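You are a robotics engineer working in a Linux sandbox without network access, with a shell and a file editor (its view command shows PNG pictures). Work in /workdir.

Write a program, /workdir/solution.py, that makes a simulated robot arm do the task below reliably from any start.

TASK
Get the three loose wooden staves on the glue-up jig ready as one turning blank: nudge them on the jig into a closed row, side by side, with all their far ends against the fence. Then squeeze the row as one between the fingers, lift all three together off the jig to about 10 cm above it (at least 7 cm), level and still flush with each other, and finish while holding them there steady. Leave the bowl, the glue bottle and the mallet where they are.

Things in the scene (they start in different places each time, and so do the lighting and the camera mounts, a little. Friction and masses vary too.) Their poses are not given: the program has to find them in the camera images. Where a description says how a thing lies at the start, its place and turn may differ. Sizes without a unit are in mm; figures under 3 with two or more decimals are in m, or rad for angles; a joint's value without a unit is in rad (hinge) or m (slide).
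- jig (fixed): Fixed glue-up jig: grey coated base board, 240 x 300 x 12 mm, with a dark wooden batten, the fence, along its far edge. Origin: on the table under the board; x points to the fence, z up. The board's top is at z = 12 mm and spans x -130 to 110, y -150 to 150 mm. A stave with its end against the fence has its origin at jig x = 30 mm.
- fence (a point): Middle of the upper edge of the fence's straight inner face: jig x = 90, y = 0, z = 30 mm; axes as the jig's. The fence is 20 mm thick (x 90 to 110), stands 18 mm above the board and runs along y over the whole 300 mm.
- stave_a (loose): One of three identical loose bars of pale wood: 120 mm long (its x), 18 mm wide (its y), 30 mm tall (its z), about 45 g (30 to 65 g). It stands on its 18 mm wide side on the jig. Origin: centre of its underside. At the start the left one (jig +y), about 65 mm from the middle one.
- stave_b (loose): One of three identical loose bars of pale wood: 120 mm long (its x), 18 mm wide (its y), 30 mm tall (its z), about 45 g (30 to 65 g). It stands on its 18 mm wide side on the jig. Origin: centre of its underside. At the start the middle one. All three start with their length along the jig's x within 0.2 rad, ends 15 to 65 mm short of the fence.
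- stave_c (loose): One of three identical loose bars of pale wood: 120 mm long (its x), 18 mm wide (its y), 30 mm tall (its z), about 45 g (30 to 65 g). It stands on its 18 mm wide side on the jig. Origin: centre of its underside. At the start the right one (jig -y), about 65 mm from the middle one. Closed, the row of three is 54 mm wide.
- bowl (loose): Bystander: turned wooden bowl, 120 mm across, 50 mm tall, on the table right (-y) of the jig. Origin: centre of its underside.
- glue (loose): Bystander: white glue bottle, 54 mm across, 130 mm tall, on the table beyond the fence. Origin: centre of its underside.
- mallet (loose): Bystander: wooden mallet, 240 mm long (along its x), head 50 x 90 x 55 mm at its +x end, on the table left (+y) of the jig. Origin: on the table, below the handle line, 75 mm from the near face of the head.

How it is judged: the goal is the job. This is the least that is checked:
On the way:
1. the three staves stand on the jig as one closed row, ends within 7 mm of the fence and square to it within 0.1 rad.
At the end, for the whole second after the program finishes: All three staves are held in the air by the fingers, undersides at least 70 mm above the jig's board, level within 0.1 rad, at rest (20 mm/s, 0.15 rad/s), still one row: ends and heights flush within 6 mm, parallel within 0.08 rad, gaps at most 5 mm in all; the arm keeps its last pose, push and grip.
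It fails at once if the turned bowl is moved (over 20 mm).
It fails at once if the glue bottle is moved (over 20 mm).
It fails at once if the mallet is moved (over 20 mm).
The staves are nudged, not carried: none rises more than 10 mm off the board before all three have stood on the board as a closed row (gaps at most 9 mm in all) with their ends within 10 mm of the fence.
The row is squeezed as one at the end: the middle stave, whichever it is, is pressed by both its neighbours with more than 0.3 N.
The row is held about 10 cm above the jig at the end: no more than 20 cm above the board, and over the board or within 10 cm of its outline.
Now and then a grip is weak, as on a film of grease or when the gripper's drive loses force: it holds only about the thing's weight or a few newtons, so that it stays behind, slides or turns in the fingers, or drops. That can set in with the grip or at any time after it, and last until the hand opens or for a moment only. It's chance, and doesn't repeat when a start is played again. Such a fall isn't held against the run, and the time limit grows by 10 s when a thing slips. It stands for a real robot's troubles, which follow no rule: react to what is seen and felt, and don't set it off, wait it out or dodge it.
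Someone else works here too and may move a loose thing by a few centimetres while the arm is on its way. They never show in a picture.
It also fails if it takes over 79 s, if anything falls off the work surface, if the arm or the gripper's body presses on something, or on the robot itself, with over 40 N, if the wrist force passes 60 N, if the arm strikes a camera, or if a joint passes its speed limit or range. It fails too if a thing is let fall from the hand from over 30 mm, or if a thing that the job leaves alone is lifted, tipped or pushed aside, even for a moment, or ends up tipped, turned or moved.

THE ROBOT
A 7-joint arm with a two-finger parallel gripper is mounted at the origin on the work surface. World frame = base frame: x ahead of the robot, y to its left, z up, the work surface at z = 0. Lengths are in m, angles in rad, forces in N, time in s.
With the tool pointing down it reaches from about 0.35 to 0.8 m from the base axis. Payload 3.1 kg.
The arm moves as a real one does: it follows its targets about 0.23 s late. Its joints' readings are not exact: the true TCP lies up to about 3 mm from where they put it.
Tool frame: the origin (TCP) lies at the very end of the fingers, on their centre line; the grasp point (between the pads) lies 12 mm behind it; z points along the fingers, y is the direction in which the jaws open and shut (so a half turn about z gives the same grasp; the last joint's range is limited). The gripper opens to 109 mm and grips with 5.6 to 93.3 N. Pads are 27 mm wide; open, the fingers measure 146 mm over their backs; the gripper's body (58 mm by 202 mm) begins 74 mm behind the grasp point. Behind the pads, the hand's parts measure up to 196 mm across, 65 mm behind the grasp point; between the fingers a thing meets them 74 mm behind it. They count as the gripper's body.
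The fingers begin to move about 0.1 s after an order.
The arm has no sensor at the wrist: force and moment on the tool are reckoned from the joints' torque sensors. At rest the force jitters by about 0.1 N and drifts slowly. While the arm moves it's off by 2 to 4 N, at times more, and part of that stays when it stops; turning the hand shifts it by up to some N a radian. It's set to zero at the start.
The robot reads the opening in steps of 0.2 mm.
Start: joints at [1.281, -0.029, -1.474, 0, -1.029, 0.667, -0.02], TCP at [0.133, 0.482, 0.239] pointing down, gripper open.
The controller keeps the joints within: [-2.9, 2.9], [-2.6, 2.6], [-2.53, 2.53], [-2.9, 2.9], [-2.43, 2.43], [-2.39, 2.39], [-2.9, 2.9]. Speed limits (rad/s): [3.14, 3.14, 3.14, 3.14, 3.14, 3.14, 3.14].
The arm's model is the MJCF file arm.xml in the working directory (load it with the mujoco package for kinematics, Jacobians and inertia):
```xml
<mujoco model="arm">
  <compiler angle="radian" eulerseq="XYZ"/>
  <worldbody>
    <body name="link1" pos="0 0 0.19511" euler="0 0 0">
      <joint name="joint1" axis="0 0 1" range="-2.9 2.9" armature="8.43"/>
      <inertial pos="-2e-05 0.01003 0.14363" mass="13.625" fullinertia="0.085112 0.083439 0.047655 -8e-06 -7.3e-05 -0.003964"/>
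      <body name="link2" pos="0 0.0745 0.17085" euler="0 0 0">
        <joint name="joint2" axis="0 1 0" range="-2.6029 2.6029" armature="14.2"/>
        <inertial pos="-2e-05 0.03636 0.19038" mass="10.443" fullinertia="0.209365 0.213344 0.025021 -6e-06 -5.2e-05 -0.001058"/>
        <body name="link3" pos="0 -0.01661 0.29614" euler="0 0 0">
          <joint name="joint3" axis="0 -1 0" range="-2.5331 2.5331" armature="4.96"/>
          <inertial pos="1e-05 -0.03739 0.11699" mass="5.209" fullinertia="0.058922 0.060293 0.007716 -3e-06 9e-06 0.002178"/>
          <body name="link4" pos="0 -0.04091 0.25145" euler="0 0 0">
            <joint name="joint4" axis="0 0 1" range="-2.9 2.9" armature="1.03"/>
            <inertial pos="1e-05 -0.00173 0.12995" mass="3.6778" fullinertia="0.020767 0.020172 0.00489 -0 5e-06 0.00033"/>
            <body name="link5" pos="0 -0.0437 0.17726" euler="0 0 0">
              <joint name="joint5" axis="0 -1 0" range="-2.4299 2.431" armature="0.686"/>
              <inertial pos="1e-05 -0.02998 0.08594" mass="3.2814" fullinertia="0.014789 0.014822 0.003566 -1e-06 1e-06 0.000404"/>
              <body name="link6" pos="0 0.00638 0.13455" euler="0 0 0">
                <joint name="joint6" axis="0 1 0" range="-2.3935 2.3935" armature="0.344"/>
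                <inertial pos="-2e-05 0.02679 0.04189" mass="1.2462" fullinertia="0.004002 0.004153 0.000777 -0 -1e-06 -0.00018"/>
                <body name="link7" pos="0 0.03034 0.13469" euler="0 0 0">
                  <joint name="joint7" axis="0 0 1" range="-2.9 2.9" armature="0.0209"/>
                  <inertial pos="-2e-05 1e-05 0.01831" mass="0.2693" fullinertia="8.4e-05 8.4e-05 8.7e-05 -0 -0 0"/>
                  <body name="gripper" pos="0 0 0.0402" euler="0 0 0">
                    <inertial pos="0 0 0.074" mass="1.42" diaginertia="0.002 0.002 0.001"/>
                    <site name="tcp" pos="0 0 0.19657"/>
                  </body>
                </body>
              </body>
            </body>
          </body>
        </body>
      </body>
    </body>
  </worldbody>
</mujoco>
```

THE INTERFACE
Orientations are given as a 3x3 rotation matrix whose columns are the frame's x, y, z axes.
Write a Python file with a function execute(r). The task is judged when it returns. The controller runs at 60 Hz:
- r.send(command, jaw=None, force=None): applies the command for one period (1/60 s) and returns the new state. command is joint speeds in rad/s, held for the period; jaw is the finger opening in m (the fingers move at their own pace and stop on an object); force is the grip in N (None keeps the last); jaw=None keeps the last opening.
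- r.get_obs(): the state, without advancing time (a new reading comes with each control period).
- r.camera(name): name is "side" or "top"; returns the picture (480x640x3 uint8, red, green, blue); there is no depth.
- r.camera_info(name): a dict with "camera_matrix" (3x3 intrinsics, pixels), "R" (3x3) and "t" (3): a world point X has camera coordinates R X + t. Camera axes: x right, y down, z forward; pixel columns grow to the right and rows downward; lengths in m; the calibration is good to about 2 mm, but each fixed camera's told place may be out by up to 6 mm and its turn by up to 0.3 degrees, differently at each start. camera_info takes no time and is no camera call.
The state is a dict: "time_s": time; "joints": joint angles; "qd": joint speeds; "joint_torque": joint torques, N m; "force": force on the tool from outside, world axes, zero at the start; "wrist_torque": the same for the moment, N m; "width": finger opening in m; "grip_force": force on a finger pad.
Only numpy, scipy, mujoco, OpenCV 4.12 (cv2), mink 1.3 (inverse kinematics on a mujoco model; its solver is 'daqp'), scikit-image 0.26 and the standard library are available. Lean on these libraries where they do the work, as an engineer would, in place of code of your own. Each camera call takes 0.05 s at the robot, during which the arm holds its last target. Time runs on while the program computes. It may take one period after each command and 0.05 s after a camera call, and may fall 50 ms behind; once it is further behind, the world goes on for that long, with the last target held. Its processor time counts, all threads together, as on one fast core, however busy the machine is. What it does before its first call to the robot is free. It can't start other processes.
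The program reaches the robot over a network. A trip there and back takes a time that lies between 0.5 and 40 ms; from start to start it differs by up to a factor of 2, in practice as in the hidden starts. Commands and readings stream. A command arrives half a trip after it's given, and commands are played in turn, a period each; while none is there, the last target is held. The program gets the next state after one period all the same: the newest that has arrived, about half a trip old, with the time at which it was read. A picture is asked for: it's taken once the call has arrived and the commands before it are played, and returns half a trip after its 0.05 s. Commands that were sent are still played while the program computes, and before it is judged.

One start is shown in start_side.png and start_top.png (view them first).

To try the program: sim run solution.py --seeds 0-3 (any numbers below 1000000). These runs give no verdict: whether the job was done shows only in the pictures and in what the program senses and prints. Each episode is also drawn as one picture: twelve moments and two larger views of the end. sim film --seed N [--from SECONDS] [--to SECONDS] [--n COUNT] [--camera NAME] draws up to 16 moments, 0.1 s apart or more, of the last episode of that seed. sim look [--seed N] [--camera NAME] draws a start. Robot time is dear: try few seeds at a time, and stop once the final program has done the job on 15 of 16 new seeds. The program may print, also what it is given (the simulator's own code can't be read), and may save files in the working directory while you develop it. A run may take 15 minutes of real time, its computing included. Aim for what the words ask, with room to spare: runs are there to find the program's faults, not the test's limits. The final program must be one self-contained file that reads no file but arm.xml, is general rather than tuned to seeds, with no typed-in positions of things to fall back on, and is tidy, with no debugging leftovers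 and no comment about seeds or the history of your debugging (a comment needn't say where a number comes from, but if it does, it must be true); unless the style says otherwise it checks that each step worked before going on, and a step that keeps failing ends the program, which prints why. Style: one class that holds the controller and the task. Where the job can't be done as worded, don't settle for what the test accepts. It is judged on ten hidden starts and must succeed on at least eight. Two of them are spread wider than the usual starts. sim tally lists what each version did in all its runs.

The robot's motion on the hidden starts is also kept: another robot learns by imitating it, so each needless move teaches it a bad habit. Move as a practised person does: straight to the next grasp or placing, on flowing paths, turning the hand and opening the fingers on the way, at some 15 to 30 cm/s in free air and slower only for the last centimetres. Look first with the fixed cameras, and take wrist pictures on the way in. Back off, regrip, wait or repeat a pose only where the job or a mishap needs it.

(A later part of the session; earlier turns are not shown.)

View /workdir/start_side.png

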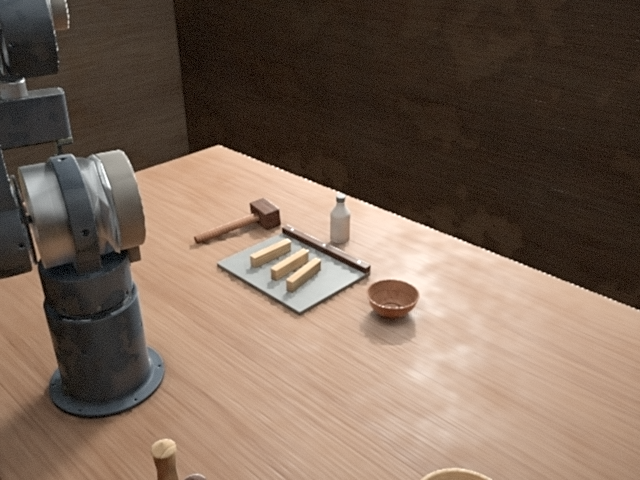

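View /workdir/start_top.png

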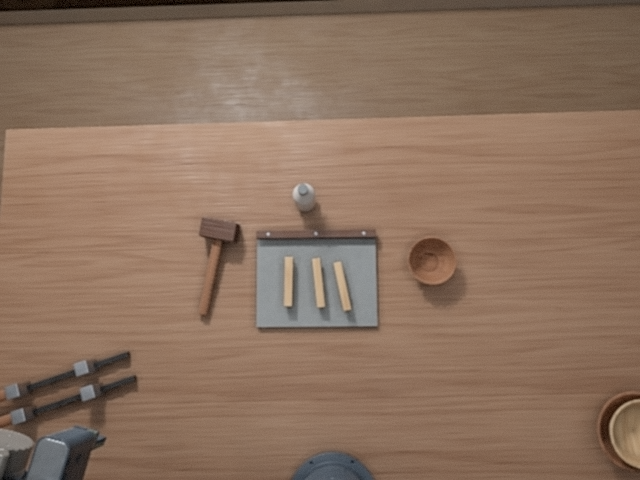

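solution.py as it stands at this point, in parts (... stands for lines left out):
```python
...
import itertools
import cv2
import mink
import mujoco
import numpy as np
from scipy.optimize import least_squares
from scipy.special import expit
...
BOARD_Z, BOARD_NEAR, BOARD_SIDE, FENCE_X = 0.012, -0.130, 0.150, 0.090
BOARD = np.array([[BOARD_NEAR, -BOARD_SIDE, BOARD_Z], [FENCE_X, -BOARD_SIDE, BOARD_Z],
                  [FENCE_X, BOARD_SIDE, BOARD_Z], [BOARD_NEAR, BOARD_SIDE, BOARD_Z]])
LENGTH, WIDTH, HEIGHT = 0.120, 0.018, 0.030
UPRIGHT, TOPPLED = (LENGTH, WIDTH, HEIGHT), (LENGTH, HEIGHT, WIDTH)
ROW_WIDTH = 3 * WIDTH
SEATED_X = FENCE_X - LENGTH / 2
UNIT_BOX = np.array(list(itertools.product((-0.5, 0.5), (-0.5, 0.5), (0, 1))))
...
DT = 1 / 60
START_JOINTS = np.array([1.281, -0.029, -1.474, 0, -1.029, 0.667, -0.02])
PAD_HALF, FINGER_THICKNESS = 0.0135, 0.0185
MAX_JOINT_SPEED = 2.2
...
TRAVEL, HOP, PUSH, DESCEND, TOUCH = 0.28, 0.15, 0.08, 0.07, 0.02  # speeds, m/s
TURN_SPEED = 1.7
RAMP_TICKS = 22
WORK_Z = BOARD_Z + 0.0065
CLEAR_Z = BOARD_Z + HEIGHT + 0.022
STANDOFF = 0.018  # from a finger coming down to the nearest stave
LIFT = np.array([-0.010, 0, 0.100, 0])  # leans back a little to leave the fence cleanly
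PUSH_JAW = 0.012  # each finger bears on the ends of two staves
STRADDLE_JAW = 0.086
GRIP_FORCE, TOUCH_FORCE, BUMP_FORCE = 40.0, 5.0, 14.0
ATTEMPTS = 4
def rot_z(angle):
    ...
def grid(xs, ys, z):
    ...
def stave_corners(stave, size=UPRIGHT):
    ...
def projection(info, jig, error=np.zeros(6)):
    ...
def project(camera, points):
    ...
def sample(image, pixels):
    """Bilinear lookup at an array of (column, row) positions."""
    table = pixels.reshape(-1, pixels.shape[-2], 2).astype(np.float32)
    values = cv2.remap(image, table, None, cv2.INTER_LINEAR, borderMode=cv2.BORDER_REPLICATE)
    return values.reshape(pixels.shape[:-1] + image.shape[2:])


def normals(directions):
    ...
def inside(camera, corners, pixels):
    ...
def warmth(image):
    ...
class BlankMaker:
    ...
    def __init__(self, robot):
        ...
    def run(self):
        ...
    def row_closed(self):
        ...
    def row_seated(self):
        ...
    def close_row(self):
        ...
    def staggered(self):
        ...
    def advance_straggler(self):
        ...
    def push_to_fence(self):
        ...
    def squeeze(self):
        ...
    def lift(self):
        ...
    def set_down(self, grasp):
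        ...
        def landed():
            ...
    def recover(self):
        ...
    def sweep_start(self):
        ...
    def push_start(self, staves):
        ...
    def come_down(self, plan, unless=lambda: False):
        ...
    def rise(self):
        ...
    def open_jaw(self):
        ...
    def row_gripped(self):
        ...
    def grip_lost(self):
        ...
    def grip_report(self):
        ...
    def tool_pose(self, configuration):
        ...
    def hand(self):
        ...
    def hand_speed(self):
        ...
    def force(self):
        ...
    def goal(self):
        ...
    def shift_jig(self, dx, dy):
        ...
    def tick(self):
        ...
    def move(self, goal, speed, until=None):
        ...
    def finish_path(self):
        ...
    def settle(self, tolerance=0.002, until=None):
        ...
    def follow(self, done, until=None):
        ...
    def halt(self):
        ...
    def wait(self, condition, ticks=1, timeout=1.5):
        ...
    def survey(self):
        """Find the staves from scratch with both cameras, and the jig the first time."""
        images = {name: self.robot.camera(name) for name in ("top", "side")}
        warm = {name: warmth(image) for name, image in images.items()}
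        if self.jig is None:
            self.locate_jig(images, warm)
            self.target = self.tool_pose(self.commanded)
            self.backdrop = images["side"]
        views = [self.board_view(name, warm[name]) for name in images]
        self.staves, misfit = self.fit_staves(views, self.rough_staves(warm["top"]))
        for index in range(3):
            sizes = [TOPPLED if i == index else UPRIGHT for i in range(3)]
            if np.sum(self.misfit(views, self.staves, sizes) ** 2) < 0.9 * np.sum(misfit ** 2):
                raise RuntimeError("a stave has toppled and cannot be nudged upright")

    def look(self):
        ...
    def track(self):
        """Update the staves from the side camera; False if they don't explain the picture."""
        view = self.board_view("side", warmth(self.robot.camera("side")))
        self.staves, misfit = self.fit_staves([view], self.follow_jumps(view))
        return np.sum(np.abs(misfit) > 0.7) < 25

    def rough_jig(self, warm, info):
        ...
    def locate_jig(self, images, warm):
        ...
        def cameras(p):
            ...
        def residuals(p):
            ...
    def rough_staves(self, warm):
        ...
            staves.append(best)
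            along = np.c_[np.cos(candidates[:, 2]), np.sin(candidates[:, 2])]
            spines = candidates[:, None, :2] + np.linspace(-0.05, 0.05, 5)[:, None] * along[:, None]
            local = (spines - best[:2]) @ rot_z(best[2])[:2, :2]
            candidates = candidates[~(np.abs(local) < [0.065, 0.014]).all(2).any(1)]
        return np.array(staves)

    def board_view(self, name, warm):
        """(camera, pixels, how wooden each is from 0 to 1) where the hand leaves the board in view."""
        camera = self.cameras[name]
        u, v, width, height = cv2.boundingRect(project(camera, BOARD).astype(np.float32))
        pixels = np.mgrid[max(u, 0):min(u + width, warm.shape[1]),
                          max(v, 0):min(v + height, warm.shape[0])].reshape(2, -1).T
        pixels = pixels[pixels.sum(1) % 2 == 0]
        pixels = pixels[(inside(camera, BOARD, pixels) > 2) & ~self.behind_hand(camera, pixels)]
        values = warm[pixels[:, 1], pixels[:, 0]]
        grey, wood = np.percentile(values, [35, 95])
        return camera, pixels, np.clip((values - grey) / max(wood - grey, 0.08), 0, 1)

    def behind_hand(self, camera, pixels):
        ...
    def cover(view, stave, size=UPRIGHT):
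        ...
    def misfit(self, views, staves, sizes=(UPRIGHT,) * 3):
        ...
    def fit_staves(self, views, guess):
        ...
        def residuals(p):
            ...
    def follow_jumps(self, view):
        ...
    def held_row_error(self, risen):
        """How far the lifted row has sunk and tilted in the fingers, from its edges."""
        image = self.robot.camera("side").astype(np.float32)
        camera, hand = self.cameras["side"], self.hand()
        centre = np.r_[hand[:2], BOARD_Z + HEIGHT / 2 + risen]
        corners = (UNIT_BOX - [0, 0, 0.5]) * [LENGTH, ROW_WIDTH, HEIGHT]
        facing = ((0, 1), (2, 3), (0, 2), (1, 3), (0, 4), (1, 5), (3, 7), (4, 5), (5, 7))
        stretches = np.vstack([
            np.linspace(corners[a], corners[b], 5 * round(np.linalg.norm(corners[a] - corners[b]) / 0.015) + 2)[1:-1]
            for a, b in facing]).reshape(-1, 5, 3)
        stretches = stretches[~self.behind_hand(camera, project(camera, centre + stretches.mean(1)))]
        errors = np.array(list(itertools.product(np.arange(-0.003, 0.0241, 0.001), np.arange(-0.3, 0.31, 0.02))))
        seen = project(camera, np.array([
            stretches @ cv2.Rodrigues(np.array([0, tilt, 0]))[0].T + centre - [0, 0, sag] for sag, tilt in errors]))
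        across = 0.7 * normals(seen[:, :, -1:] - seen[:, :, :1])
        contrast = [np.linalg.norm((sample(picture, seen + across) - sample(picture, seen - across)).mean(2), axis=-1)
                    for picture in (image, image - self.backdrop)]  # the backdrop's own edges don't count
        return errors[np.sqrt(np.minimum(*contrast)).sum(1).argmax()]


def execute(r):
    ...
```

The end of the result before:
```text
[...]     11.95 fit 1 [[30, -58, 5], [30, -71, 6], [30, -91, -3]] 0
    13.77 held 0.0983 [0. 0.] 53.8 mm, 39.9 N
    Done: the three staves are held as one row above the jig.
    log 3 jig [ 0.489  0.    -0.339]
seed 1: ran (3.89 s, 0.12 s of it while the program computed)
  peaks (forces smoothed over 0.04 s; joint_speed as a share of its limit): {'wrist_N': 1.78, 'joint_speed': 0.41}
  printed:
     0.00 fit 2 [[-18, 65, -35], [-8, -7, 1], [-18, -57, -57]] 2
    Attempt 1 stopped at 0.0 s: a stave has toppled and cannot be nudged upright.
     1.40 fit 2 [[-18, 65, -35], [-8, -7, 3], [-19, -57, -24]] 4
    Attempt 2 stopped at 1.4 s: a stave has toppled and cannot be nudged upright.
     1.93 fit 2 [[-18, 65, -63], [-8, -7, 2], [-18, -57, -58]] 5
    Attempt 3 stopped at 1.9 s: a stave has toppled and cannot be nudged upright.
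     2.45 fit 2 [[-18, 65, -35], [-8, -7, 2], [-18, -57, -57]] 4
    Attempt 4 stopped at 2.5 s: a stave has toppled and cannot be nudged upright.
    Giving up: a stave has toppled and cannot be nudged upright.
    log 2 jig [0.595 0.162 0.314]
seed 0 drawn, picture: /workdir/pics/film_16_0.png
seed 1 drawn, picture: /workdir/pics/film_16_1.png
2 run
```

```bash
cd /workdir; cat > dev/off.py <<'E'
import sys,pickle;sys.path.insert(0,'/workdir')
from solution import *
np.set_printoptions(suppress=True,linewidth=170)
class Fake:
    def __init__(s,d):s.d=d
    def get_obs(s):return s.d['obs']
    def camera(s,n):return s.d[n][0]
    def camera_info(s,n):return s.d[n][2]
def tile(b,n,im,st,k=2.5):
    P,px,w=b.board_view(n,warmth(im));c=project(P,np.array([0,0,.02])).astype(int)-[80,60]
    m=np.zeros(im.shape[:2],np.float32);v=m.copy();m[px[:,1],px[:,0]]=w;v[px[:,1],px[:,0]]=1
    K=np.array([[0,1,0],[1,4,1],[0,1,0]])/4;m=cv2.filter2D(m,-1,K);v=cv2.filter2D(v,-1,K)
    m=np.dstack([m*255,m*255,m*255+(1-v)*100]).clip(0,255).astype(np.uint8);o=[]
    for I in(im,m):
        I=cv2.resize(I[c[1]:c[1]+120,c[0]:c[0]+160],None,fx=k,fy=k,interpolation=2)
        for s in st:cv2.polylines(I,[cv2.convexHull((((project(P,stave_corners(s))-c+.5)*k-.5)*16).astype(np.int32))],True,(255,0,0),1,16,4)
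        o.append(I)
    return np.hstack(o)[...,::-1]
if __name__=='__main__':
    o=[]
    for i in range(12):
        d=pickle.load(open(f'data/s{i}.pkl','rb'));b=BlankMaker(Fake(d))
        try:b.survey()
        except RuntimeError as e:print(e)
        st=b.staves.copy();print(i,b.track(),((b.staves-st)*1e3).round().ravel())
        if i in(0,1,2,6,8):o.append(np.hstack([tile(b,n,d[n][0],st) for n in('top','side')]))
    cv2.imwrite('pics/z.png',np.vstack(o))
E
python dev/off.py
```

View /workdir/pics/z.png

```text
0 True [ -1.  -2.   9.  -1.  -1. -17.   0.   1.  -1.]
a stave has toppled and cannot be nudged upright
1 True [ 0. -1. -9. -1. -1. -8.  0.  0. -6.]
2 True [-0. -2.  4. -0. -2. -1.  1.  2.  4.]
3 True [ 1. -0. 10.  1. -1. -2.  2.  1. 13.]
4 True [ 0.  0.  3. -0.  1. -3.  1.  2. 14.]
5 True [ 0. -1.  2. -0. -1.  4.  1.  3.  8.]
a stave has toppled and cannot be nudged upright
6 True [-0. -4. -1. -2. -4.  8.  3.  5. 13.]
7 True [ 1.  0.  4.  0.  0. -3.  0.  1.  9.]
8 True [ 1.  0. 10.  2.  1.  5.  2.  2.  2.]
9 True [-0. -1.  4. -0. -2.  1.  1.  2. 13.]
10 True [-0. -1.  3. -1. -1. -5.  1.  2.  9.]
11 True [-0. -1. -7.  0. -1. -3.  2.  4.  0.]
```

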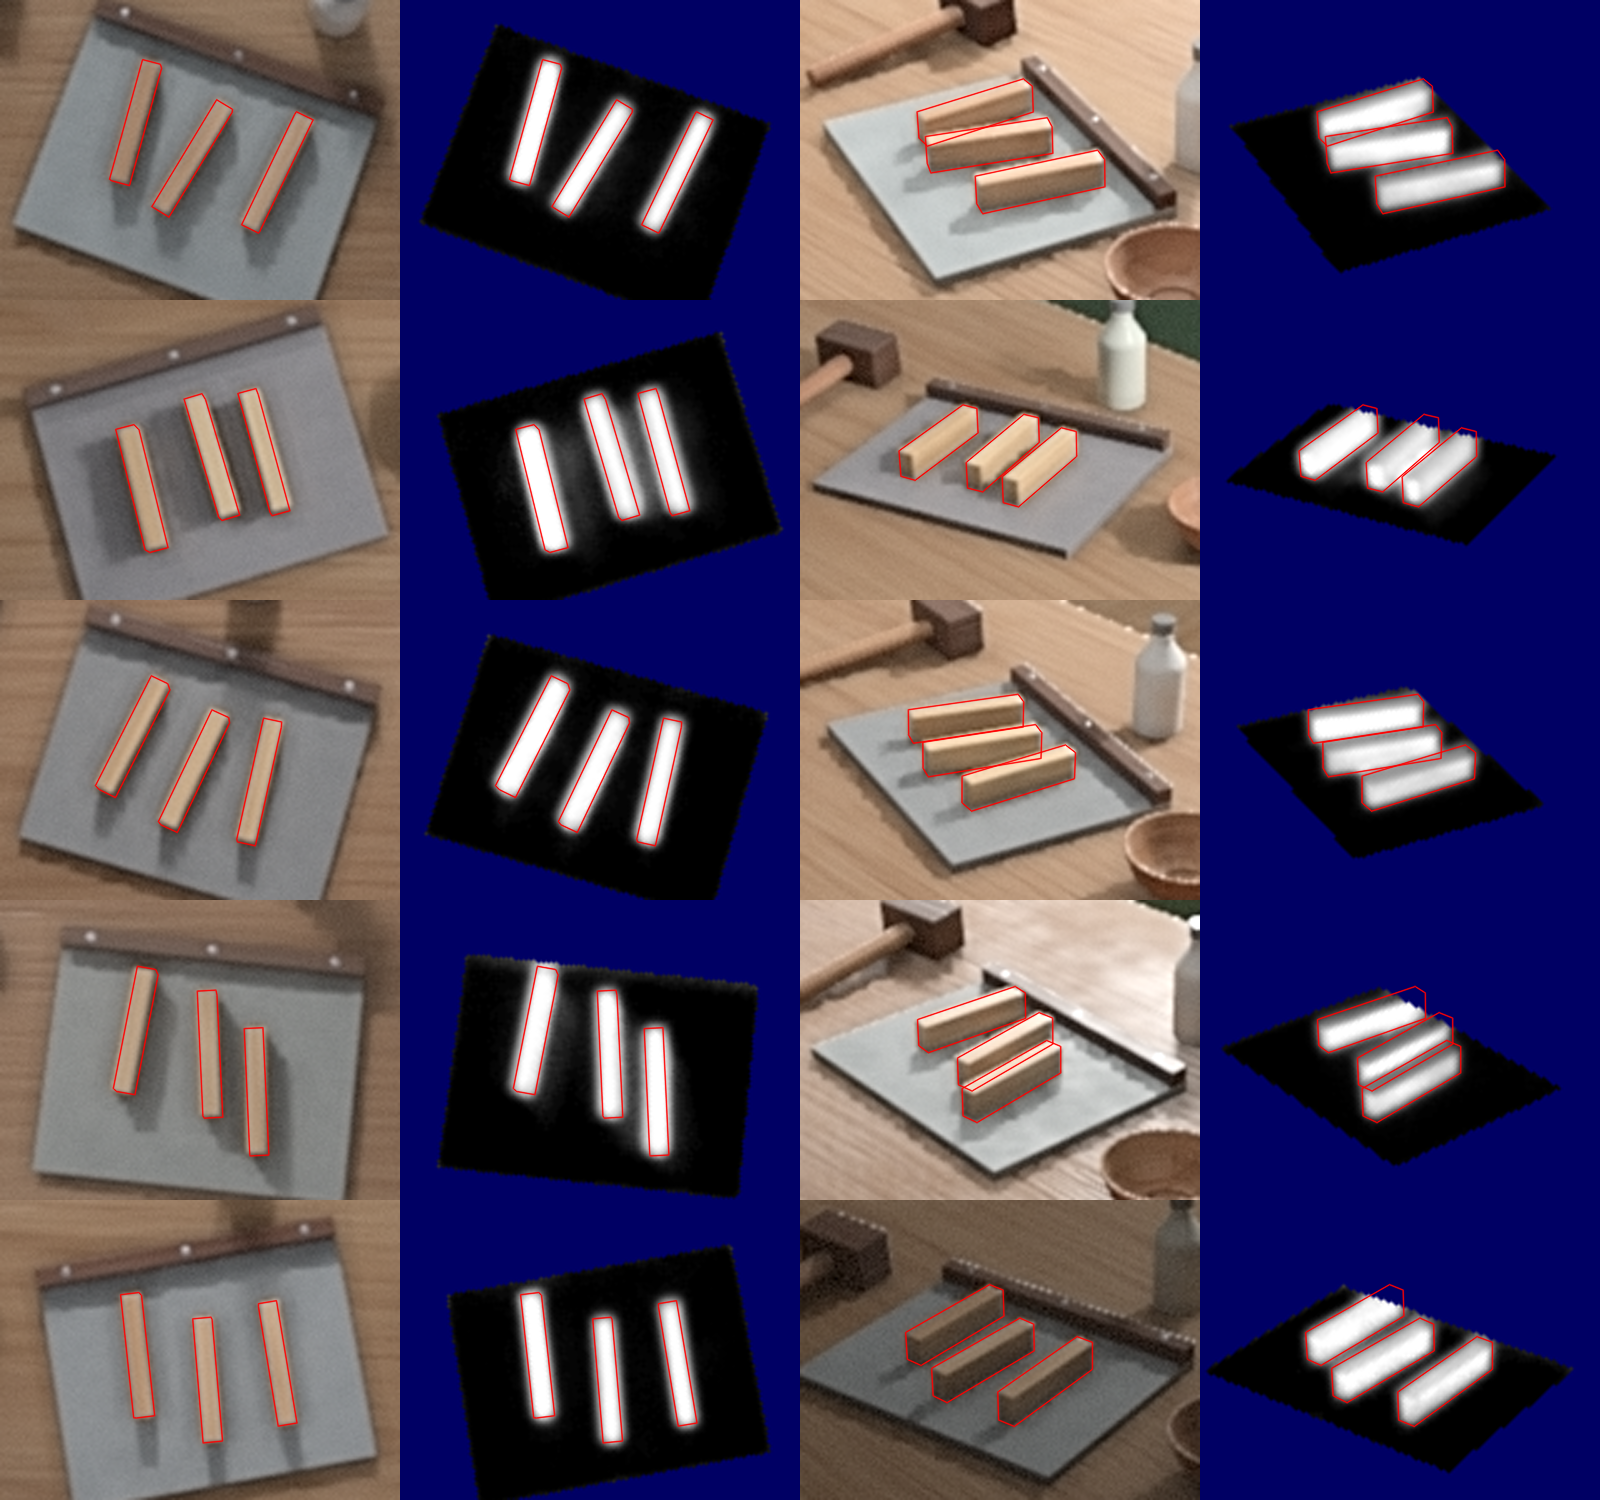

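```bash
cd /workdir; python - <<'E'
s=open('solution.py').read()
s=s.replace('''    def board_view(self, name, warm):''','''    def board_view(self, name, image):''')
s=s.replace("warm.shape[","image.shape[")
s=s.replace('''        values = warm[pixels[:, 1], pixels[:, 0]]
        grey, wood = np.percentile(values, [35, 95])
        return camera, pixels, np.clip((values - grey) / max(wood - grey, 0.08), 0, 1)
''','''        red, _, blue = image[pixels[:, 1], pixels[:, 0]].T + 1.0
        excess = (red - blue * np.percentile(red / blue, 35))/(red+blue+20)**PW
        wood = np.percentile(excess[excess > 0.4 * np.percentile(excess, 98)], PC)
        return camera, pixels, np.clip(excess / wood, 0, 1)
''')
s=s.replace('self.board_view(name, warm[name]) for name in images','self.board_view(name, image) for name, image in images.items()').replace('warmth(self.robot.camera("side"))','self.robot.camera("side")')
open('solution.py','w').write(s)
E
sed -i 's/board_view(n,warmth(im))/board_view(n,im)/' dev/off.py
cat > dev/t1.py <<'E'
from off import *
import solution
for solution.PW in(0,.3,.6):
  for solution.PC in(50,60,70):
    E=[];T=0;R=[]
    for i in range(12):
        d=pickle.load(open(f'data/s{i}.pkl','rb'));b=BlankMaker(Fake(d))
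        try:b.survey()
        except RuntimeError as e:T+=1
        st,m=b.fit_staves([b.board_view('top',d['top'][0])],b.staves);s2=st
        for k in range(3):s2,m2=b.fit_staves([b.board_view('side',d['side'][0])],s2)
        E.append((s2-st).ravel()*1e3);R.append([m.std(),m2.std()])
    print(solution.PW,solution.PC,T,np.mean(R,0).round(3),np.mean(E,0).round(1),np.abs(E).max(0).round(1))
E
python dev/t1.py
```

```text
0 50 0 [0.065 0.077] [ 0.9  1.4 -0.3  1.2  2.7 -7.8  2.2  5.1  1.8] [ 3.   3.1 20.4  4.9  4.8 20.   4.2  7.8 18.1]
0 60 0 [0.055 0.079] [ 1.1  1.4  2.1  1.3  2.8 -6.6  2.3  5.3  4.8] [ 3.5  2.9 18.3  5.   4.9 18.1  4.4  7.9 18.3]
0 70 0 [0.05  0.084] [ 1.2  1.4  4.3  1.5  3.  -4.9  2.5  5.5  7.5] [ 4.3  2.9 18.8  5.1  5.  20.4  4.6  8.5 20.3]
0.3 50 1 [0.082 0.074] [ 0.3  0.4 -2.   0.5  1.4 -9.5  1.5  4.1  1.6] [ 2.   4.3 31.2  4.1  3.9 25.6  3.6  6.3 17.6]
0.3 60 0 [0.07  0.076] [ 0.4  0.3  0.   0.6  1.4 -8.3  1.7  4.2  4.2] [ 2.6  4.3 29.1  4.2  4.  23.6  3.8  6.5 19. ]
0.3 70 0 [0.062 0.08 ] [ 0.5  0.3  1.7  0.6  1.4 -7.2  1.8  4.3  6.8] [ 3.1  4.3 25.9  4.3  4.1 25.8  3.9  6.6 20.2]
0.6 50 2 [0.101 0.076] [-0.1 -0.5 -3.1 -0.2  0.  -9.6  1.   2.9  1.4] [ 3.   5.7 33.2  3.3  3.1 29.9  3.1  4.2 18.4]
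0.6 60 1 [0.088 0.078] [-0.  -0.6 -1.4 -0.3 -0.2 -8.7  1.1  3.   4.1] [ 2.6  5.7 30.4  3.4  3.2 32.4  3.1  4.3 18.9]
0.6 70 1 [0.078 0.083] [ 0.  -0.7  0.4 -0.2 -0.3 -7.9  1.2  3.2  7. ] [ 2.2  5.6 26.6  3.5  3.2 36.   3.2  4.6 19.9]
```

```bash
cd /workdir; python - <<'E'
s=open('solution.py').read()
s=s.replace("/(red+blue+20)**PW"," / np.sqrt(red + blue + 20)").replace(", PC)",", 60)")
a=s.index("        self.staves, misfit = self.fit_staves(views, self.rough");b=s.index("    def look(")
s=s[:a]+'        self.staves, _ = self.fit_staves(views, self.rough_staves(warm["top"]))\n\n'+s[b:]
open('solution.py','w').write(s)
E
cat solution.py dev/wrap.py > dev/run.py; sim run dev/run.py --seeds 1-8
```

```text
seed 1: ran (21.23 s, 0.11 s of it while the program computed)
  peaks (forces smoothed over 0.04 s; joint_speed as a share of its limit): {'wrist_N': 12.77, 'joint_speed': 0.5}
  printed:
     0.00 fit 2 [[-18, 65, -34], [-8, -8, 1], [-18, -58, -51]] 0
     2.61 fit 1 [[-18, 65, -44], [-8, -8, -9], [-18, -57, -46]] 0
     5.33 fit 1 [[-17, -30, -1], [-8, -49, 0], [-17, -67, 6]] 0
     5.33 shift 0.0 -0.4
     7.02 fit 1 [[-15, -30, 0], [-8, -49, 0], [-17, -68, 11]] 0
    Attempt 1 stopped at 9.9 s: the hand ran into something.
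    12.10 fit 2 [[30, -28, 7], [29, -47, -7], [29, -67, -8]] 0
    17.94 fit 1 [[31, -28, 6], [30, -48, -7], [29, -69, -7]] 0
    19.82 held 0.0987 [-0.001  0.02 ] 53.8 mm, 40.0 N
    Done: the three staves are held as one row above the jig.
    log 5 jig [0.595 0.162 0.314]
seed 2: ran (21.45 s, 0.11 s of it while the program computed)
  peaks (forces smoothed over 0.04 s; joint_speed as a share of its limit): {'wrist_N': 15.98, 'joint_speed': 0.52}
  printed:
     0.00 fit 2 [[-5, 70, -170], [-20, 3, -152], [-13, -61, 64]] 0
     3.00 fit 1 [[-5, 69, -166], [-21, 2, -154], [-12, -59, 63]] 0
     5.95 fit 1 [[-4, -35, -1], [-19, -52, -1], [-13, -69, 3]] 0
     5.95 shift 0.0 -0.3
     7.64 fit 1 [[-3, -34, 0], [-18, -52, 0], [-14, -69, 6]] 0
    Attempt 1 stopped at 10.3 s: the hand ran into something.
    12.33 fit 2 [[29, -35, 58], [28, -56, 6], [29, -74, -2]] 0
    18.13 fit 1 [[30, -34, 57], [28, -56, 6], [29, -72, -3]] 0
    20.02 held 0.0985 [0. 0.] 53.8 mm, 39.9 N
    Done: the three staves are held as one row above the jig.
    log 7 jig [ 0.6    0.037 -0.286]
seed 3: ran (15.09 s, 0.1 s of it while the program computed)
  peaks (forces smoothed over 0.04 s; joint_speed as a share of its limit): {'wrist_N': 12.12, 'joint_speed': 0.5}
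  printed:
     0.00 fit 2 [[-28, 65, -144], [3, -6, -1], [-13, -62, 176]] 0
     2.82 fit 1 [[-27, 65, -139], [4, -6, -10], [-11, -60, 182]] 0
     5.75 fit 1 [[-26, -43, 3], [4, -59, 1], [-12, -77, -4]] 0
     5.75 shift 0.0 0.5
     7.43 fit 1 [[-25, -44, 5], [4, -58, 1], [-13, -78, -5]] 0
    10.42 shift 0.9 0.0
    11.87 fit 1 [[31, -44, 7], [30, -58, 0], [31, -77, -6]] 0
    13.69 held 0.0983 [0.001 0.   ] 53.8 mm, 40.0 N
    Done: the three staves are held as one row above the jig.
    log 4 jig [0.583 0.041 0.056]
seed 4: ran (21.66 s, 0.12 s of it while the program computed)
  peaks (forces smoothed over 0.04 s; joint_speed as a share of its limit): {'wrist_N': 14.31, 'joint_speed': 0.51}
  printed:
     0.00 fit 2 [[-4, 62, -141], [7, 0, -5], [-13, -60, -55]] 0
     3.23 fit 1 [[-4, 62, -137], [8, 1, -8], [-10, -55, -52]] 0
     5.98 fit 1 [[-4, -33, 3], [8, -47, -1], [-11, -65, 5]] 0
     5.98 shift 0.0 1.6
     7.67 fit 1 [[-2, -33, 8], [8, -47, 0], [-11, -66, 8]] 0
    Attempt 1 stopped at 10.5 s: the hand ran into something.
    12.59 fit 2 [[30, -34, 13], [29, -54, 2], [30, -71, -6]] 0
    18.37 fit 1 [[31, -33, 13], [30, -54, 2], [31, -69, -11]] 0
    20.26 held 0.0986 [0.001 0.   ] 53.8 mm, 40.0 N
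    Done: the three staves are held as one row above the jig.
    log 6 jig [ 0.585 -0.067 -0.295]
seed 5: ran (15.25 s, 0.1 s of it while the program computed)
  peaks (forces smoothed over 0.04 s; joint_speed as a share of its limit): {'wrist_N': 14.51, 'joint_speed': 0.52}
  printed:
     0.00 fit 2 [[-30, 65, -180], [-30, 10, -140], [-13, -55, 111]] 0
     2.85 fit 1 [[-29, 66, -180], [-31, 11, -143], [-12, -52, 122]] 0
     5.66 fit 1 [[-28, -29, -1], [-29, -47, -2], [-12, -65, 2]] 0
     5.66 shift 0.0 -1.1
     7.36 fit 1 [[-27, -30, 0], [-29, -47, -2], [-13, -66, 2]] 0
    10.52 shift 2.1 0.0
    11.98 fit 1 [[32, -30, 3], [31, -47, -2], [31, -66, 0]] 0
    13.82 held 0.0985 [-0.001  0.   ] 53.8 mm, 40.0 N
    Done: the three staves are held as one row above the jig.
    log 8 jig [ 0.587  0.048 -0.153]
seed 6: ran (15.05 s, 0.1 s of it while the program computed)
  peaks (forces smoothed over 0.04 s; joint_speed as a share of its limit): {'wrist_N': 12.36, 'joint_speed': 0.51}
  printed:
     0.00 fit 2 [[14, 67, -75], [-1, -7, 150], [-32, -56, 142]] 0
     2.79 fit 1 [[12, 60, -86], [-2, -7, 149], [-32, -55, 144]] 0
     5.60 fit 1 [[12, -36, 4], [-3, -50, 3], [-32, -70, 8]] 0
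     5.60 shift 0.0 0.8
     7.28 fit 1 [[12, -39, -2], [-2, -51, 6], [-32, -72, 14]] 1
    10.37 shift 1.5 0.0
    11.82 fit 1 [[30, -39, -4], [30, -51, 6], [31, -72, 12]] 0
    13.65 held 0.0985 [-0.001  0.   ] 53.8 mm, 40.0 N
    Done: the three staves are held as one row above the jig.
    log 9 jig [ 0.551  0.057 -0.085]
seed 7: ran (15.21 s, 0.1 s of it while the program computed)
  peaks (forces smoothed over 0.04 s; joint_speed as a share of its limit): {'wrist_N': 13.25, 'joint_speed': 0.5}
  printed:
     0.00 fit 2 [[-19, 72, 141], [4, -1, -85], [-21, -66, 19]] 0
     2.67 fit 1 [[-19, 71, 138], [4, -1, -89], [-20, -62, 26]] 0
     5.62 fit 1 [[-18, -38, 1], [5, -53, 1], [-20, -71, 3]] 0
     5.62 shift 0.0 0.7
     7.33 fit 1 [[-18, -38, 4], [5, -53, 2], [-20, -72, 4]] 0
    10.46 shift 3.9 0.0
    11.94 fit 1 [[31, -39, 5], [30, -53, 1], [31, -72, 3]] 0
    13.78 held 0.0985 [0. 0.] 53.8 mm, 40.0 N
    Done: the three staves are held as one row above the jig.
    log 10 jig [ 0.458  0.011 -0.189]
seed 8: ran (15.08 s, 0.1 s of it while the program computed)
  peaks (forces smoothed over 0.04 s; joint_speed as a share of its limit): {'wrist_N': 14.21, 'joint_speed': 0.48}
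  printed:
     0.00 fit 2 [[8, 64, -59], [-27, 1, -90], [-24, -70, -17]] 0
     2.52 fit 1 [[9, 65, -55], [-25, 3, -87], [-21, -68, -18]] 0
     5.42 fit 1 [[9, -44, 5], [-23, -60, 4], [-20, -78, -2]] 0
     5.42 shift 0.0 1.9
     7.12 fit 1 [[9, -45, 6], [-22, -61, 8], [-21, -79, -1]] 0
    10.27 shift 3.0 0.0
    11.77 fit 1 [[33, -45, 12], [31, -62, 10], [31, -78, -3]] 0
    13.65 held 0.0986 [0.002 0.04 ] 53.8 mm, 40.0 N
    Done: the three staves are held as one row above the jig.
    log 11 jig [0.471 0.061 0.201]
seed 1 drawn, picture: /workdir/pics/film_24_1.png
seed 2 drawn, picture: /workdir/pics/film_24_2.png
seed 3 drawn, picture: /workdir/pics/film_24_3.png
seed 4 drawn, picture: /workdir/pics/film_24_4.png
seed 5 drawn, picture: /workdir/pics/film_24_5.png
seed 6 drawn, picture: /workdir/pics/film_24_6.png
seed 7 drawn, picture: /workdir/pics/film_24_7.png
seed 8 drawn, picture: /workdir/pics/film_24_8.png
8 run
```

```bash
cd /workdir; cat > dev/lg.py <<'E'
import pickle,sys,numpy as np
np.set_printoptions(suppress=True,linewidth=170)
L=pickle.load(open(f'logs/{sys.argv[1]}.pkl','rb'))['log']
for l in L[::int(sys.argv[4])]:
  if float(sys.argv[2])<l['time_s']<float(sys.argv[3]): print(round(l['time_s'],2),(l['p']*1000).round(1),(l['tcp']*1000).round(1),l['f'].round(1),round(l['width'],4),round(l['grip_force'],1))
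E
python dev/lg.py 7 9.2 10.9 3; echo; python dev/lg.py 8 1.5 15 8
```

```text
9.25 [-56.  -52.1  18.5  -0. ] [-75.4 -52.3  18.3  -0.2] [-1.  -1.  -0.6] 0.012 0.2
9.3 [-53.1 -52.1  18.5  -0. ] [-71.4 -52.2  18.3  -0.2] [-1.8 -1.6  0.2] 0.012 0.2
9.35 [-51.  -52.1  18.5  -0. ] [-67.5 -52.2  18.3  -0.2] [-1.2 -0.6  1.3] 0.012 0.2
9.4 [-49.6 -52.1  18.5  -0. ] [-63.7 -52.2  18.3  -0.2] [-1.7 -1.4  0. ] 0.012 0.2
9.45 [-48.5 -52.1  18.5  -0. ] [-60.2 -52.2  18.2  -0.2] [-1.3 -2.1  1. ] 0.012 0.2
9.5 [-47.5 -52.1  18.5  -0. ] [-57.3 -52.3  18.1  -0.3] [-1.2 -1.7  0.3] 0.012 0.2
9.55 [-46.5 -52.1  18.5  -0. ] [-55.  -52.3  18.   -0.3] [-1.8 -1.8  0.6] 0.012 0.2
9.6 [-45.5 -52.1  18.5  -0. ] [-53.1 -52.3  18.   -0.2] [-1.7 -1.3  0.3] 0.012 0.2
9.65 [-44.5 -52.1  18.5  -0. ] [-51.5 -52.3  18.   -0.1] [-0.8 -1.1  0.8] 0.012 0.1
9.7 [-43.5 -52.1  18.5  -0. ] [-50.1 -52.3  18.1  -0. ] [-1.4 -1.   0. ] 0.012 0.1
9.75 [-42.5 -52.1  18.5  -0. ] [-48.8 -52.3  18.2   0. ] [-1.4 -1.   0.4] 0.012 0.1
9.8 [-41.5 -52.1  18.5  -0. ] [-47.5 -52.2  18.3   0.1] [-1.9 -1.2 -0.2] 0.012 0.1
9.85 [-40.5 -52.1  18.5  -0. ] [-46.3 -52.2  18.4   0.1] [-1.6 -1.2 -0.7] 0.012 0.1
9.9 [-39.5 -52.1  18.5  -0. ] [-46.  -52.3  18.4   0.7] [-3.9 -1.1  1.8] 0.012 1.4
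9.95 [-38.5 -52.1  18.5  -0. ] [-46.  -52.3  18.4   0.7] [-6.5 -0.1  3.3] 0.012 2.6
10.0 [-42.3 -52.2  18.4   0.4] [-46.  -52.4  18.4   0.8] [-9.1  0.1  6.7] 0.012 4.0
10.05 [-45.1 -52.3  18.4   0.6] [-46.1 -52.4  18.4   0.8] [-11.3   0.8   9.6] 0.012 5.2
10.1 [-45.7 -52.4  18.4   0.7] [-46.1 -52.4  18.4   0.8] [-12.7   1.4  11.3] 0.012 6.0
10.15 [-46.1 -52.4  18.4   0.8] [-46.1 -52.5  18.3   0.9] [-10.6   1.    7.9] 0.012 4.9
10.2 [-46.1 -52.4  18.4   0.8] [-46.1 -52.6  18.3   0.9] [-8.6  0.7  7.1] 0.012 3.8
10.25 [-46.1 -52.4  18.4   0.8] [-46.1 -52.7  18.3   0.9] [-7.  -0.2  4.6] 0.012 3.1
10.3 [-46.1 -52.4  18.4   0.8] [-46.1 -52.8  18.3   0.9] [-5.3 -0.2  2.5] 0.012 2.3
10.35 [-46.1 -52.4  18.5   0.8] [-46.1 -52.9  18.2   0.8] [-4.6 -0.5  1.4] 0.012 1.8
10.4 [-46.2 -52.4  19.2   0.8] [-46.1 -53.   18.2   0.7] [-4.3 -0.8  1.6] 0.012 1.7
10.45 [-46.6 -52.4  21.2   0.8] [-46.  -52.9  18.2   0.5] [-3.8 -0.8  1. ] 0.012 1.5
10.5 [-47.3 -52.4  25.1   0.8] [-46.  -53.   18.2   0.3] [-3.5 -1.1 -0.3] 0.012 1.2
10.55 [-48.3 -52.4  30.8   0.8] [-46.1 -53.1  18.3  -0.3] [-2.2 -1.6 -1.4] 0.012 0.6
10.6 [-49.4 -52.4  37.6   0.8] [-46.1 -53.1  19.   -0.6] [-1.1 -2.1 -1.8] 0.012 0.1
10.65 [-50.7 -52.4  44.8   1. ] [-46.2 -53.   20.9  -0.5] [-0.2 -0.6 -1.2] 0.012 0.0
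10.7 [-52.4 -51.8  51.8   4.3] [-46.6 -52.8  24.2  -0.3] [ 0.6 -0.2 -1.1] 0.012 0.0
10.75 [-55.3 -49.7  58.2  16.7] [-47.9 -52.8  28.6  -0. ] [-0.1 -2.  -1.2] 0.012 0.0
10.8 [-60.1 -45.1  63.8  43.5] [-49.4 -52.8  33.9   0.7] [-0.6 -1.5  0.1] 0.012 0.0
10.85 [-66.9 -38.   68.4  85.6] [-50.7 -52.5  39.9   2.6] [-1.2 -2.6 -0.9] 0.012 0.0

1.58 [-231.8  219.1  156.4 1521.1] [-291.6  249.2  174.6 1505.7] [ 0.2 -0.9  1.5] 0.08 0.0
1.72 [-199.7  203.   147.  1528.8] [-259.1  233.7  164.9 1513.3] [0.4 0.1 0.5] 0.08 0.0
1.85 [-167.6  187.   137.7 1536.5] [-228.1  216.8  154.4 1520.9] [ 0.7 -0.6 -0. ] 0.08 0.0
1.98 [-135.5  171.   128.3 1544.2] [-195.9  201.   145.1 1528.5] [ 0.6 -1.  -0.1] 0.08 0.0
2.12 [-103.4  155.   118.9 1551.9] [-164.   184.9  135.5 1536.1] [ 0.2 -1.  -0.3] 0.08 0.0
2.25 [ -71.8  139.3  109.3 1559.5] [-132.1  168.9  126.  1543.8] [-0.6 -0.8  0.4] 0.08 0.0
2.38 [ -48.6  127.7   97.2 1565. ] [-100.3  152.9  116.2 1551. ] [ 1.  -0.9  1.2] 0.08 0.0
2.52 [ -36.5  121.7   81.8 1567.9] [ -71.3  138.1  105.3 1556.3] [ 0.8 -1.3  1.1] 0.08 0.0
2.65 [ -27.3  117.1   68.3 1570.1] [ -51.7  127.4   91.7 1560.8] [ 1.6 -1.6  0.4] 0.08 0.0
2.78 [ -24.4  115.7   64.1 1570.8] [ -39.7  120.    77.  1564.7] [ 0.9 -0.5  0.5] 0.08 0.0
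2.99 [ -24.4  115.6   64.  1570.8] [ -29.   116.2   65.8 1569.3] [ 1.5 -0.5 -0.2] 0.08 0.0
3.12 [ -24.4  115.6   61.5 1570.8] [ -25.7  116.5   65.6 1571. ] [ 0.  -0.4  0.1] 0.08 0.0
3.26 [ -24.4  115.6   53.5 1570.8] [ -24.4  116.5   64.7 1571.5] [-0.5 -0.9  0.3] 0.08 0.0
3.39 [ -24.4  115.6   44.2 1570.8] [ -23.2  116.6   60.6 1571.4] [ 0.9 -1.3  0.6] 0.08 0.0
3.52 [ -24.4  115.6   34.8 1570.8] [ -24.7  115.7   51.3 1571.1] [-0.2 -0.4 -0.4] 0.08 0.0
3.66 [ -24.4  115.5   25.6 1570.8] [ -24.9  115.5   42.  1570.9] [ 0.5 -0.8 -0.2] 0.08 0.0
3.79 [ -24.4  111.9   19.4 1570.8] [ -24.7  115.5   33.1 1570.9] [ 1.3 -1.7  0.5] 0.08 0.0
3.92 [ -24.4  102.4   18.5 1570.8] [ -25.2  114.1   24.7 1571.5] [ 0.2 -0.3 -0.9] 0.08 0.0
4.06 [ -24.4   91.7   18.5 1570.8] [ -25.4  108.4   19.7 1571.5] [ 1.  -0.1  0.6] 0.08 0.0
4.19 [ -24.4   81.1   18.5 1570.8] [ -25.4   99.1   18.3 1570.7] [-0.4 -0.9 -0.3] 0.08 0.0
4.33 [ -24.4   70.5   18.5 1570.8] [ -24.1   89.5   19.1 1570.3] [1.  0.  0.3] 0.08 0.0
4.46 [ -24.4   59.8   18.5 1570.8] [ -24.3   79.    18.9 1570.4] [0.3 1.3 1.2] 0.08 0.2
4.59 [ -24.4   49.2   18.5 1570.8] [ -24.4   68.5   18.7 1570.5] [ 1.4 -2.   0.6] 0.08 0.1
4.72 [ -24.4   38.5   18.5 1570.8] [ -24.4   58.    18.6 1570.7] [ 0.9 -0.9  0.1] 0.08 0.1
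4.86 [ -24.4   27.9   18.5 1570.8] [ -24.2   47.5   18.6 1570.7] [ 0.4 -0.2  0.4] 0.08 0.1
4.99 [ -24.4   17.3   18.5 1570.8] [ -24.    36.9   18.6 1570.8] [ 0.1 -0.4  0.9] 0.08 0.1
5.12 [ -24.4    6.6   18.5 1570.8] [ -24.4   26.2   18.5 1570.8] [ 0.7  0.1 -0. ] 0.08 0.1
5.26 [ -24.4   -3.6   18.5 1570.8] [ -24.4   15.6   18.5 1570.8] [1.2 0.2 0.2] 0.08 0.1
5.39 [ -24.4   -8.9   18.5 1570.8] [ -24.5    5.    18.5 1570.6] [ 0.9  0.4 -0.9] 0.08 0.1
5.53 [ -24.4   -9.3   18.5 1570.8] [ -24.6   -3.5   18.5 1569.8] [ 0.7 -1.3 -0.1] 0.08 0.0
5.66 [ -24.4   -9.3   18.5 1570.8] [ -24.6   -7.4   18.5 1570.2] [ 0.7 -1.4 -0.4] 0.08 0.1
5.88 [ -24.4   -8.    19.8 1570.8] [ -24.7   -7.6   18.4 1571.3] [ 1.  -1.1  0.5] 0.08 0.1
6.01 [ -24.4   -6.    30.9 1570.8] [ -25.    -7.9   18.6 1571.2] [ 1.2 -0.2 -0.2] 0.08 0.1
6.14 [ -24.5   -2.8   49.4 1568.4] [ -26.1   -8.1   22.4 1570.3] [ 0.8 -0.8 -1.1] 0.08 0.1
6.28 [ -29.2   -2.9   62.1 1492. ] [ -25.6   -6.1   35.6 1567.7] [ 0.5 -0.7 -1.4] 0.0689 0.0
6.41 [ -41.6   -8.5   64.  1290.3] [ -24.3   -3.2   52.4 1533.2] [1.  0.2 0.8] 0.0432 0.0
6.54 [ -55.4  -15.2   64.  1065.9] [ -30.6   -4.6   62.3 1417. ] [ 1.7 -1.4  0.8] 0.0177 0.0
6.67 [-69.2 -21.8  64.  841.5] [ -43.5   -9.2   65.1 1237.5] [ 1.9 -0.4  0.9] 0.0124 0.0
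6.81 [-82.9 -28.5  64.  617.1] [ -56.5  -15.3   66.4 1028.8] [ 1.2 -0.1  1.8] 0.012 0.0
6.94 [-96.7 -35.1  64.  392.7] [-70.  -21.8  66.9 809.6] [ 1.8  1.  -0.6] 0.012 0.0
7.08 [-110.3  -41.7   64.   170.7] [-83.6 -28.4  67.2 586.9] [ 1.6 -0.6  0.2] 0.012 0.0
7.21 [-119.4  -46.1   64.    22.7] [-97.2 -35.1  67.4 365. ] [ 1.9 -0.9  0.3] 0.012 0.0
7.34 [-120.8  -46.7   64.    -0. ] [-109.1  -40.9   67.7  176.1] [ 2.1 -1.4  0.5] 0.012 0.0
7.55 [-120.8  -46.7   63.6   -0. ] [-117.1  -44.8   67.8   39.1] [ 2.4 -0.5 -0.2] 0.012 0.0
7.68 [-120.8  -46.7   59.    -0. ] [-118.5  -45.6   66.7   14. ] [ 2.4 -1.3  0.1] 0.012 0.0
7.82 [-120.8  -46.7   50.    -0. ] [-119.5  -46.2   63.7    4.9] [ 1.7 -0.8 -0.4] 0.012 0.0
7.95 [-120.8  -46.7   40.7   -0. ] [-120.6  -46.6   57.2    1.7] [ 1.9 -0.   0.4] 0.012 0.0
8.08 [-120.8  -46.7   31.3   -0. ] [-121.6  -46.9   47.8    0.6] [ 2.4 -0.4  1.1] 0.012 0.0
8.22 [-120.1  -46.7   22.6   -0. ] [-121.4  -46.9   38.7    0.2] [ 2.3 -1.7 -0.5] 0.012 0.0
8.35 [-113.9  -46.7   18.7   -0. ] [-121.3  -46.9   29.7    0. ] [ 3.1 -0.8  0.6] 0.012 0.0
8.48 [-103.5  -46.7   18.5   -0. ] [-118.5  -46.9   22.5   -0.3] [ 2.9 -0.6 -0.1] 0.012 0.0
8.62 [-92.8 -46.7  18.5  -0. ] [-112.1  -47.    19.1   -0.2] [ 1.6 -1.  -0.1] 0.012 0.0
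8.75 [-82.2 -46.7  18.5  -0. ] [-101.2  -46.8   18.9   -0.2] [ 1.7 -1.   0.4] 0.012 0.0
8.88 [-71.5 -46.7  18.5  -0. ] [-91.3 -46.9  18.4  -0.2] [ 2.3 -1.1  0.2] 0.012 0.1
9.02 [-60.9 -46.7  18.5  -0. ] [-81.  -46.9  18.3  -0.1] [ 1.  -0.7  0.4] 0.012 0.2
9.15 [-52.3 -46.7  18.5  -0. ] [-70.3 -46.9  18.3  -0. ] [ 2.4 -0.2  2.1] 0.012 0.2
9.28 [-48.5 -46.7  18.5  -0. ] [-60.4 -46.9  18.2  -0.1] [ 2.2 -1.   1.2] 0.012 0.1
9.42 [-45.9 -46.7  18.5  -0. ] [-53.8 -46.9  18.   -0.1] [ 2.5 -0.8  0.5] 0.012 0.1
9.55 [-43.3 -46.7  18.5  -0. ] [-49.7 -46.9  18.1   0.1] [ 1.9 -1.3 -0.2] 0.012 0.1
9.68 [-40.6 -46.7  18.5  -0. ] [-46.4 -46.9  18.4   0.1] [ 2.6 -0.7  0.2] 0.012 0.1
9.82 [-38.  -46.7  18.5  -0. ] [-43.5 -46.9  18.4   0.1] [ 2.1 -0.   0.1] 0.012 0.1
9.95 [-35.3 -46.7  18.5  -0. ] [-41.4 -46.9  18.4   0.8] [ 0.6 -0.7  2.1] 0.012 1.3
10.08 [-36.  -46.8  18.4   0.4] [-41.4 -46.9  18.2   1.1] [-5.6 -0.7  7.3] 0.012 4.4
10.22 [-42.7 -46.9  18.3   0.8] [-41.5 -47.   17.8   1. ] [-6.1  0.1  8.2] 0.012 4.9
10.35 [-46.5 -46.8  18.5   0.2] [-41.4 -47.1  17.7   0.9] [-0.4 -0.1  2. ] 0.012 1.8
10.48 [-47.4 -46.7  18.5   0. ] [-42.  -47.4  18.3  -1. ] [ 3.3 -0.1 -0.7] 0.012 0.0
10.62 [-49.5 -46.7  18.5   0. ] [-47.4 -47.2  18.7  -0.9] [ 2.5 -1.  -0. ] 0.012 0.0
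10.75 [-49.5 -46.7  18.5   0. ] [-48.8 -46.9  18.6  -0.5] [ 2.9 -1.4  0.6] 0.0259 0.0
10.88 [-49.5 -46.7  18.5   0. ] [-49.4 -46.8  18.4  -0.3] [ 2.6 -1.3  1.2] 0.0521 0.0
11.02 [-49.4 -46.7  18.5   0. ] [-49.7 -46.7  18.4  -0.1] [ 2.5 -1.2  0.7] 0.0787 0.0
11.15 [-44.1 -46.8  18.5   0. ] [-49.8 -46.7  18.4  -0.1] [ 2.8 -1.1  0.6] 0.0855 0.0
11.28 [-27.1 -46.9  18.5   0. ] [-48.6 -46.4  18.5  -0. ] [ 2.  -0.8 -0. ] 0.0859 0.0
11.42 [ -7.3 -47.1  18.5   0. ] [-38.6 -45.8  19.1   1.4] [2.  0.6 0.2] 0.0859 0.0
11.55 [ 12.5 -47.2  18.5   0. ] [-22.5 -46.1  18.6   0.9] [ 3.  -0.7  0.8] 0.0859 0.0
11.68 [ 27.1 -47.3  18.5   0. ] [ -4.4 -46.3  17.9   0.7] [ 2.9 -1.3  0.3] 0.0859 0.0
11.82 [ 30.  -47.4  18.5   0. ] [ 13.2 -46.5  17.3   0.4] [ 2.4 -0.9  0.5] 0.0859 0.0
11.95 [ 30.  -47.4  18.5  -0. ] [ 23.5 -46.8  16.4   0.2] [ 2.9 -0.4 -1. ] 0.0859 0.0
12.16 [ 30.  -47.4  18.5  -0. ] [ 27.7 -47.1  18.2   0.2] [ 2.4 -1.2 -0.1] 0.0859 0.0
12.29 [ 30.  -47.4  18.5  -0. ] [ 29.  -47.2  18.7   0.2] [ 2.3 -1.2  0.1] 0.0719 0.0
12.43 [ 30.  -47.4  18.5  -0. ] [ 29.2 -47.4  18.6   0.3] [ 2.4 -1.9  1.4] 0.0538 40.0
12.56 [ 29.9 -47.4  19.3  -0. ] [ 29.2 -47.4  18.6   0. ] [ 1.4 -1.1  1.4] 0.0538 40.0
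12.69 [ 28.9 -47.4  29.   -0. ] [ 29.2 -47.4  18.7   0. ] [ 1.8 -1.1  0.1] 0.0538 40.0
12.82 [ 27.1 -47.4  47.8  -0. ] [ 27.  -47.7  20.1  -0.1] [ 1.4 -1.2 -2.6] 0.0538 40.0
12.96 [ 25.1 -47.4  67.3  -0. ] [ 26.8 -47.7  33.1  -0. ] [ 3.2 -1.4 -2.3] 0.0538 40.0
13.09 [ 23.2 -47.4  86.8  -0. ] [ 27.8 -47.6  53.   -0.3] [ 2.3 -0.7 -1.4] 0.0538 40.0
13.22 [ 21.3 -47.4 105.9  -0. ] [ 25.4 -48.   71.6  -0.8] [ 2.5 -1.1 -1.4] 0.0538 40.0
13.36 [ 20.1 -47.4 117.2  -0. ] [ 23.2 -48.   90.3  -0.8] [ 2.8 -0.7 -2.2] 0.0538 40.0
13.49 [ 20.  -47.4 118.5  -0. ] [ 22.5 -47.5 107.   -0.3] [ 2.3 -0.6 -0.9] 0.0538 40.0
13.62 [ 20.  -47.4 118.5  -0. ] [ 20.8 -47.5 114.9  -0. ] [ 3.4 -1.5 -0.4] 0.0538 40.0
13.76 [ 20.  -47.4 118.5  -0. ] [ 18.6 -47.7 116.1  -0.1] [ 2.9 -1.3 -2.3] 0.0538 40.0
```

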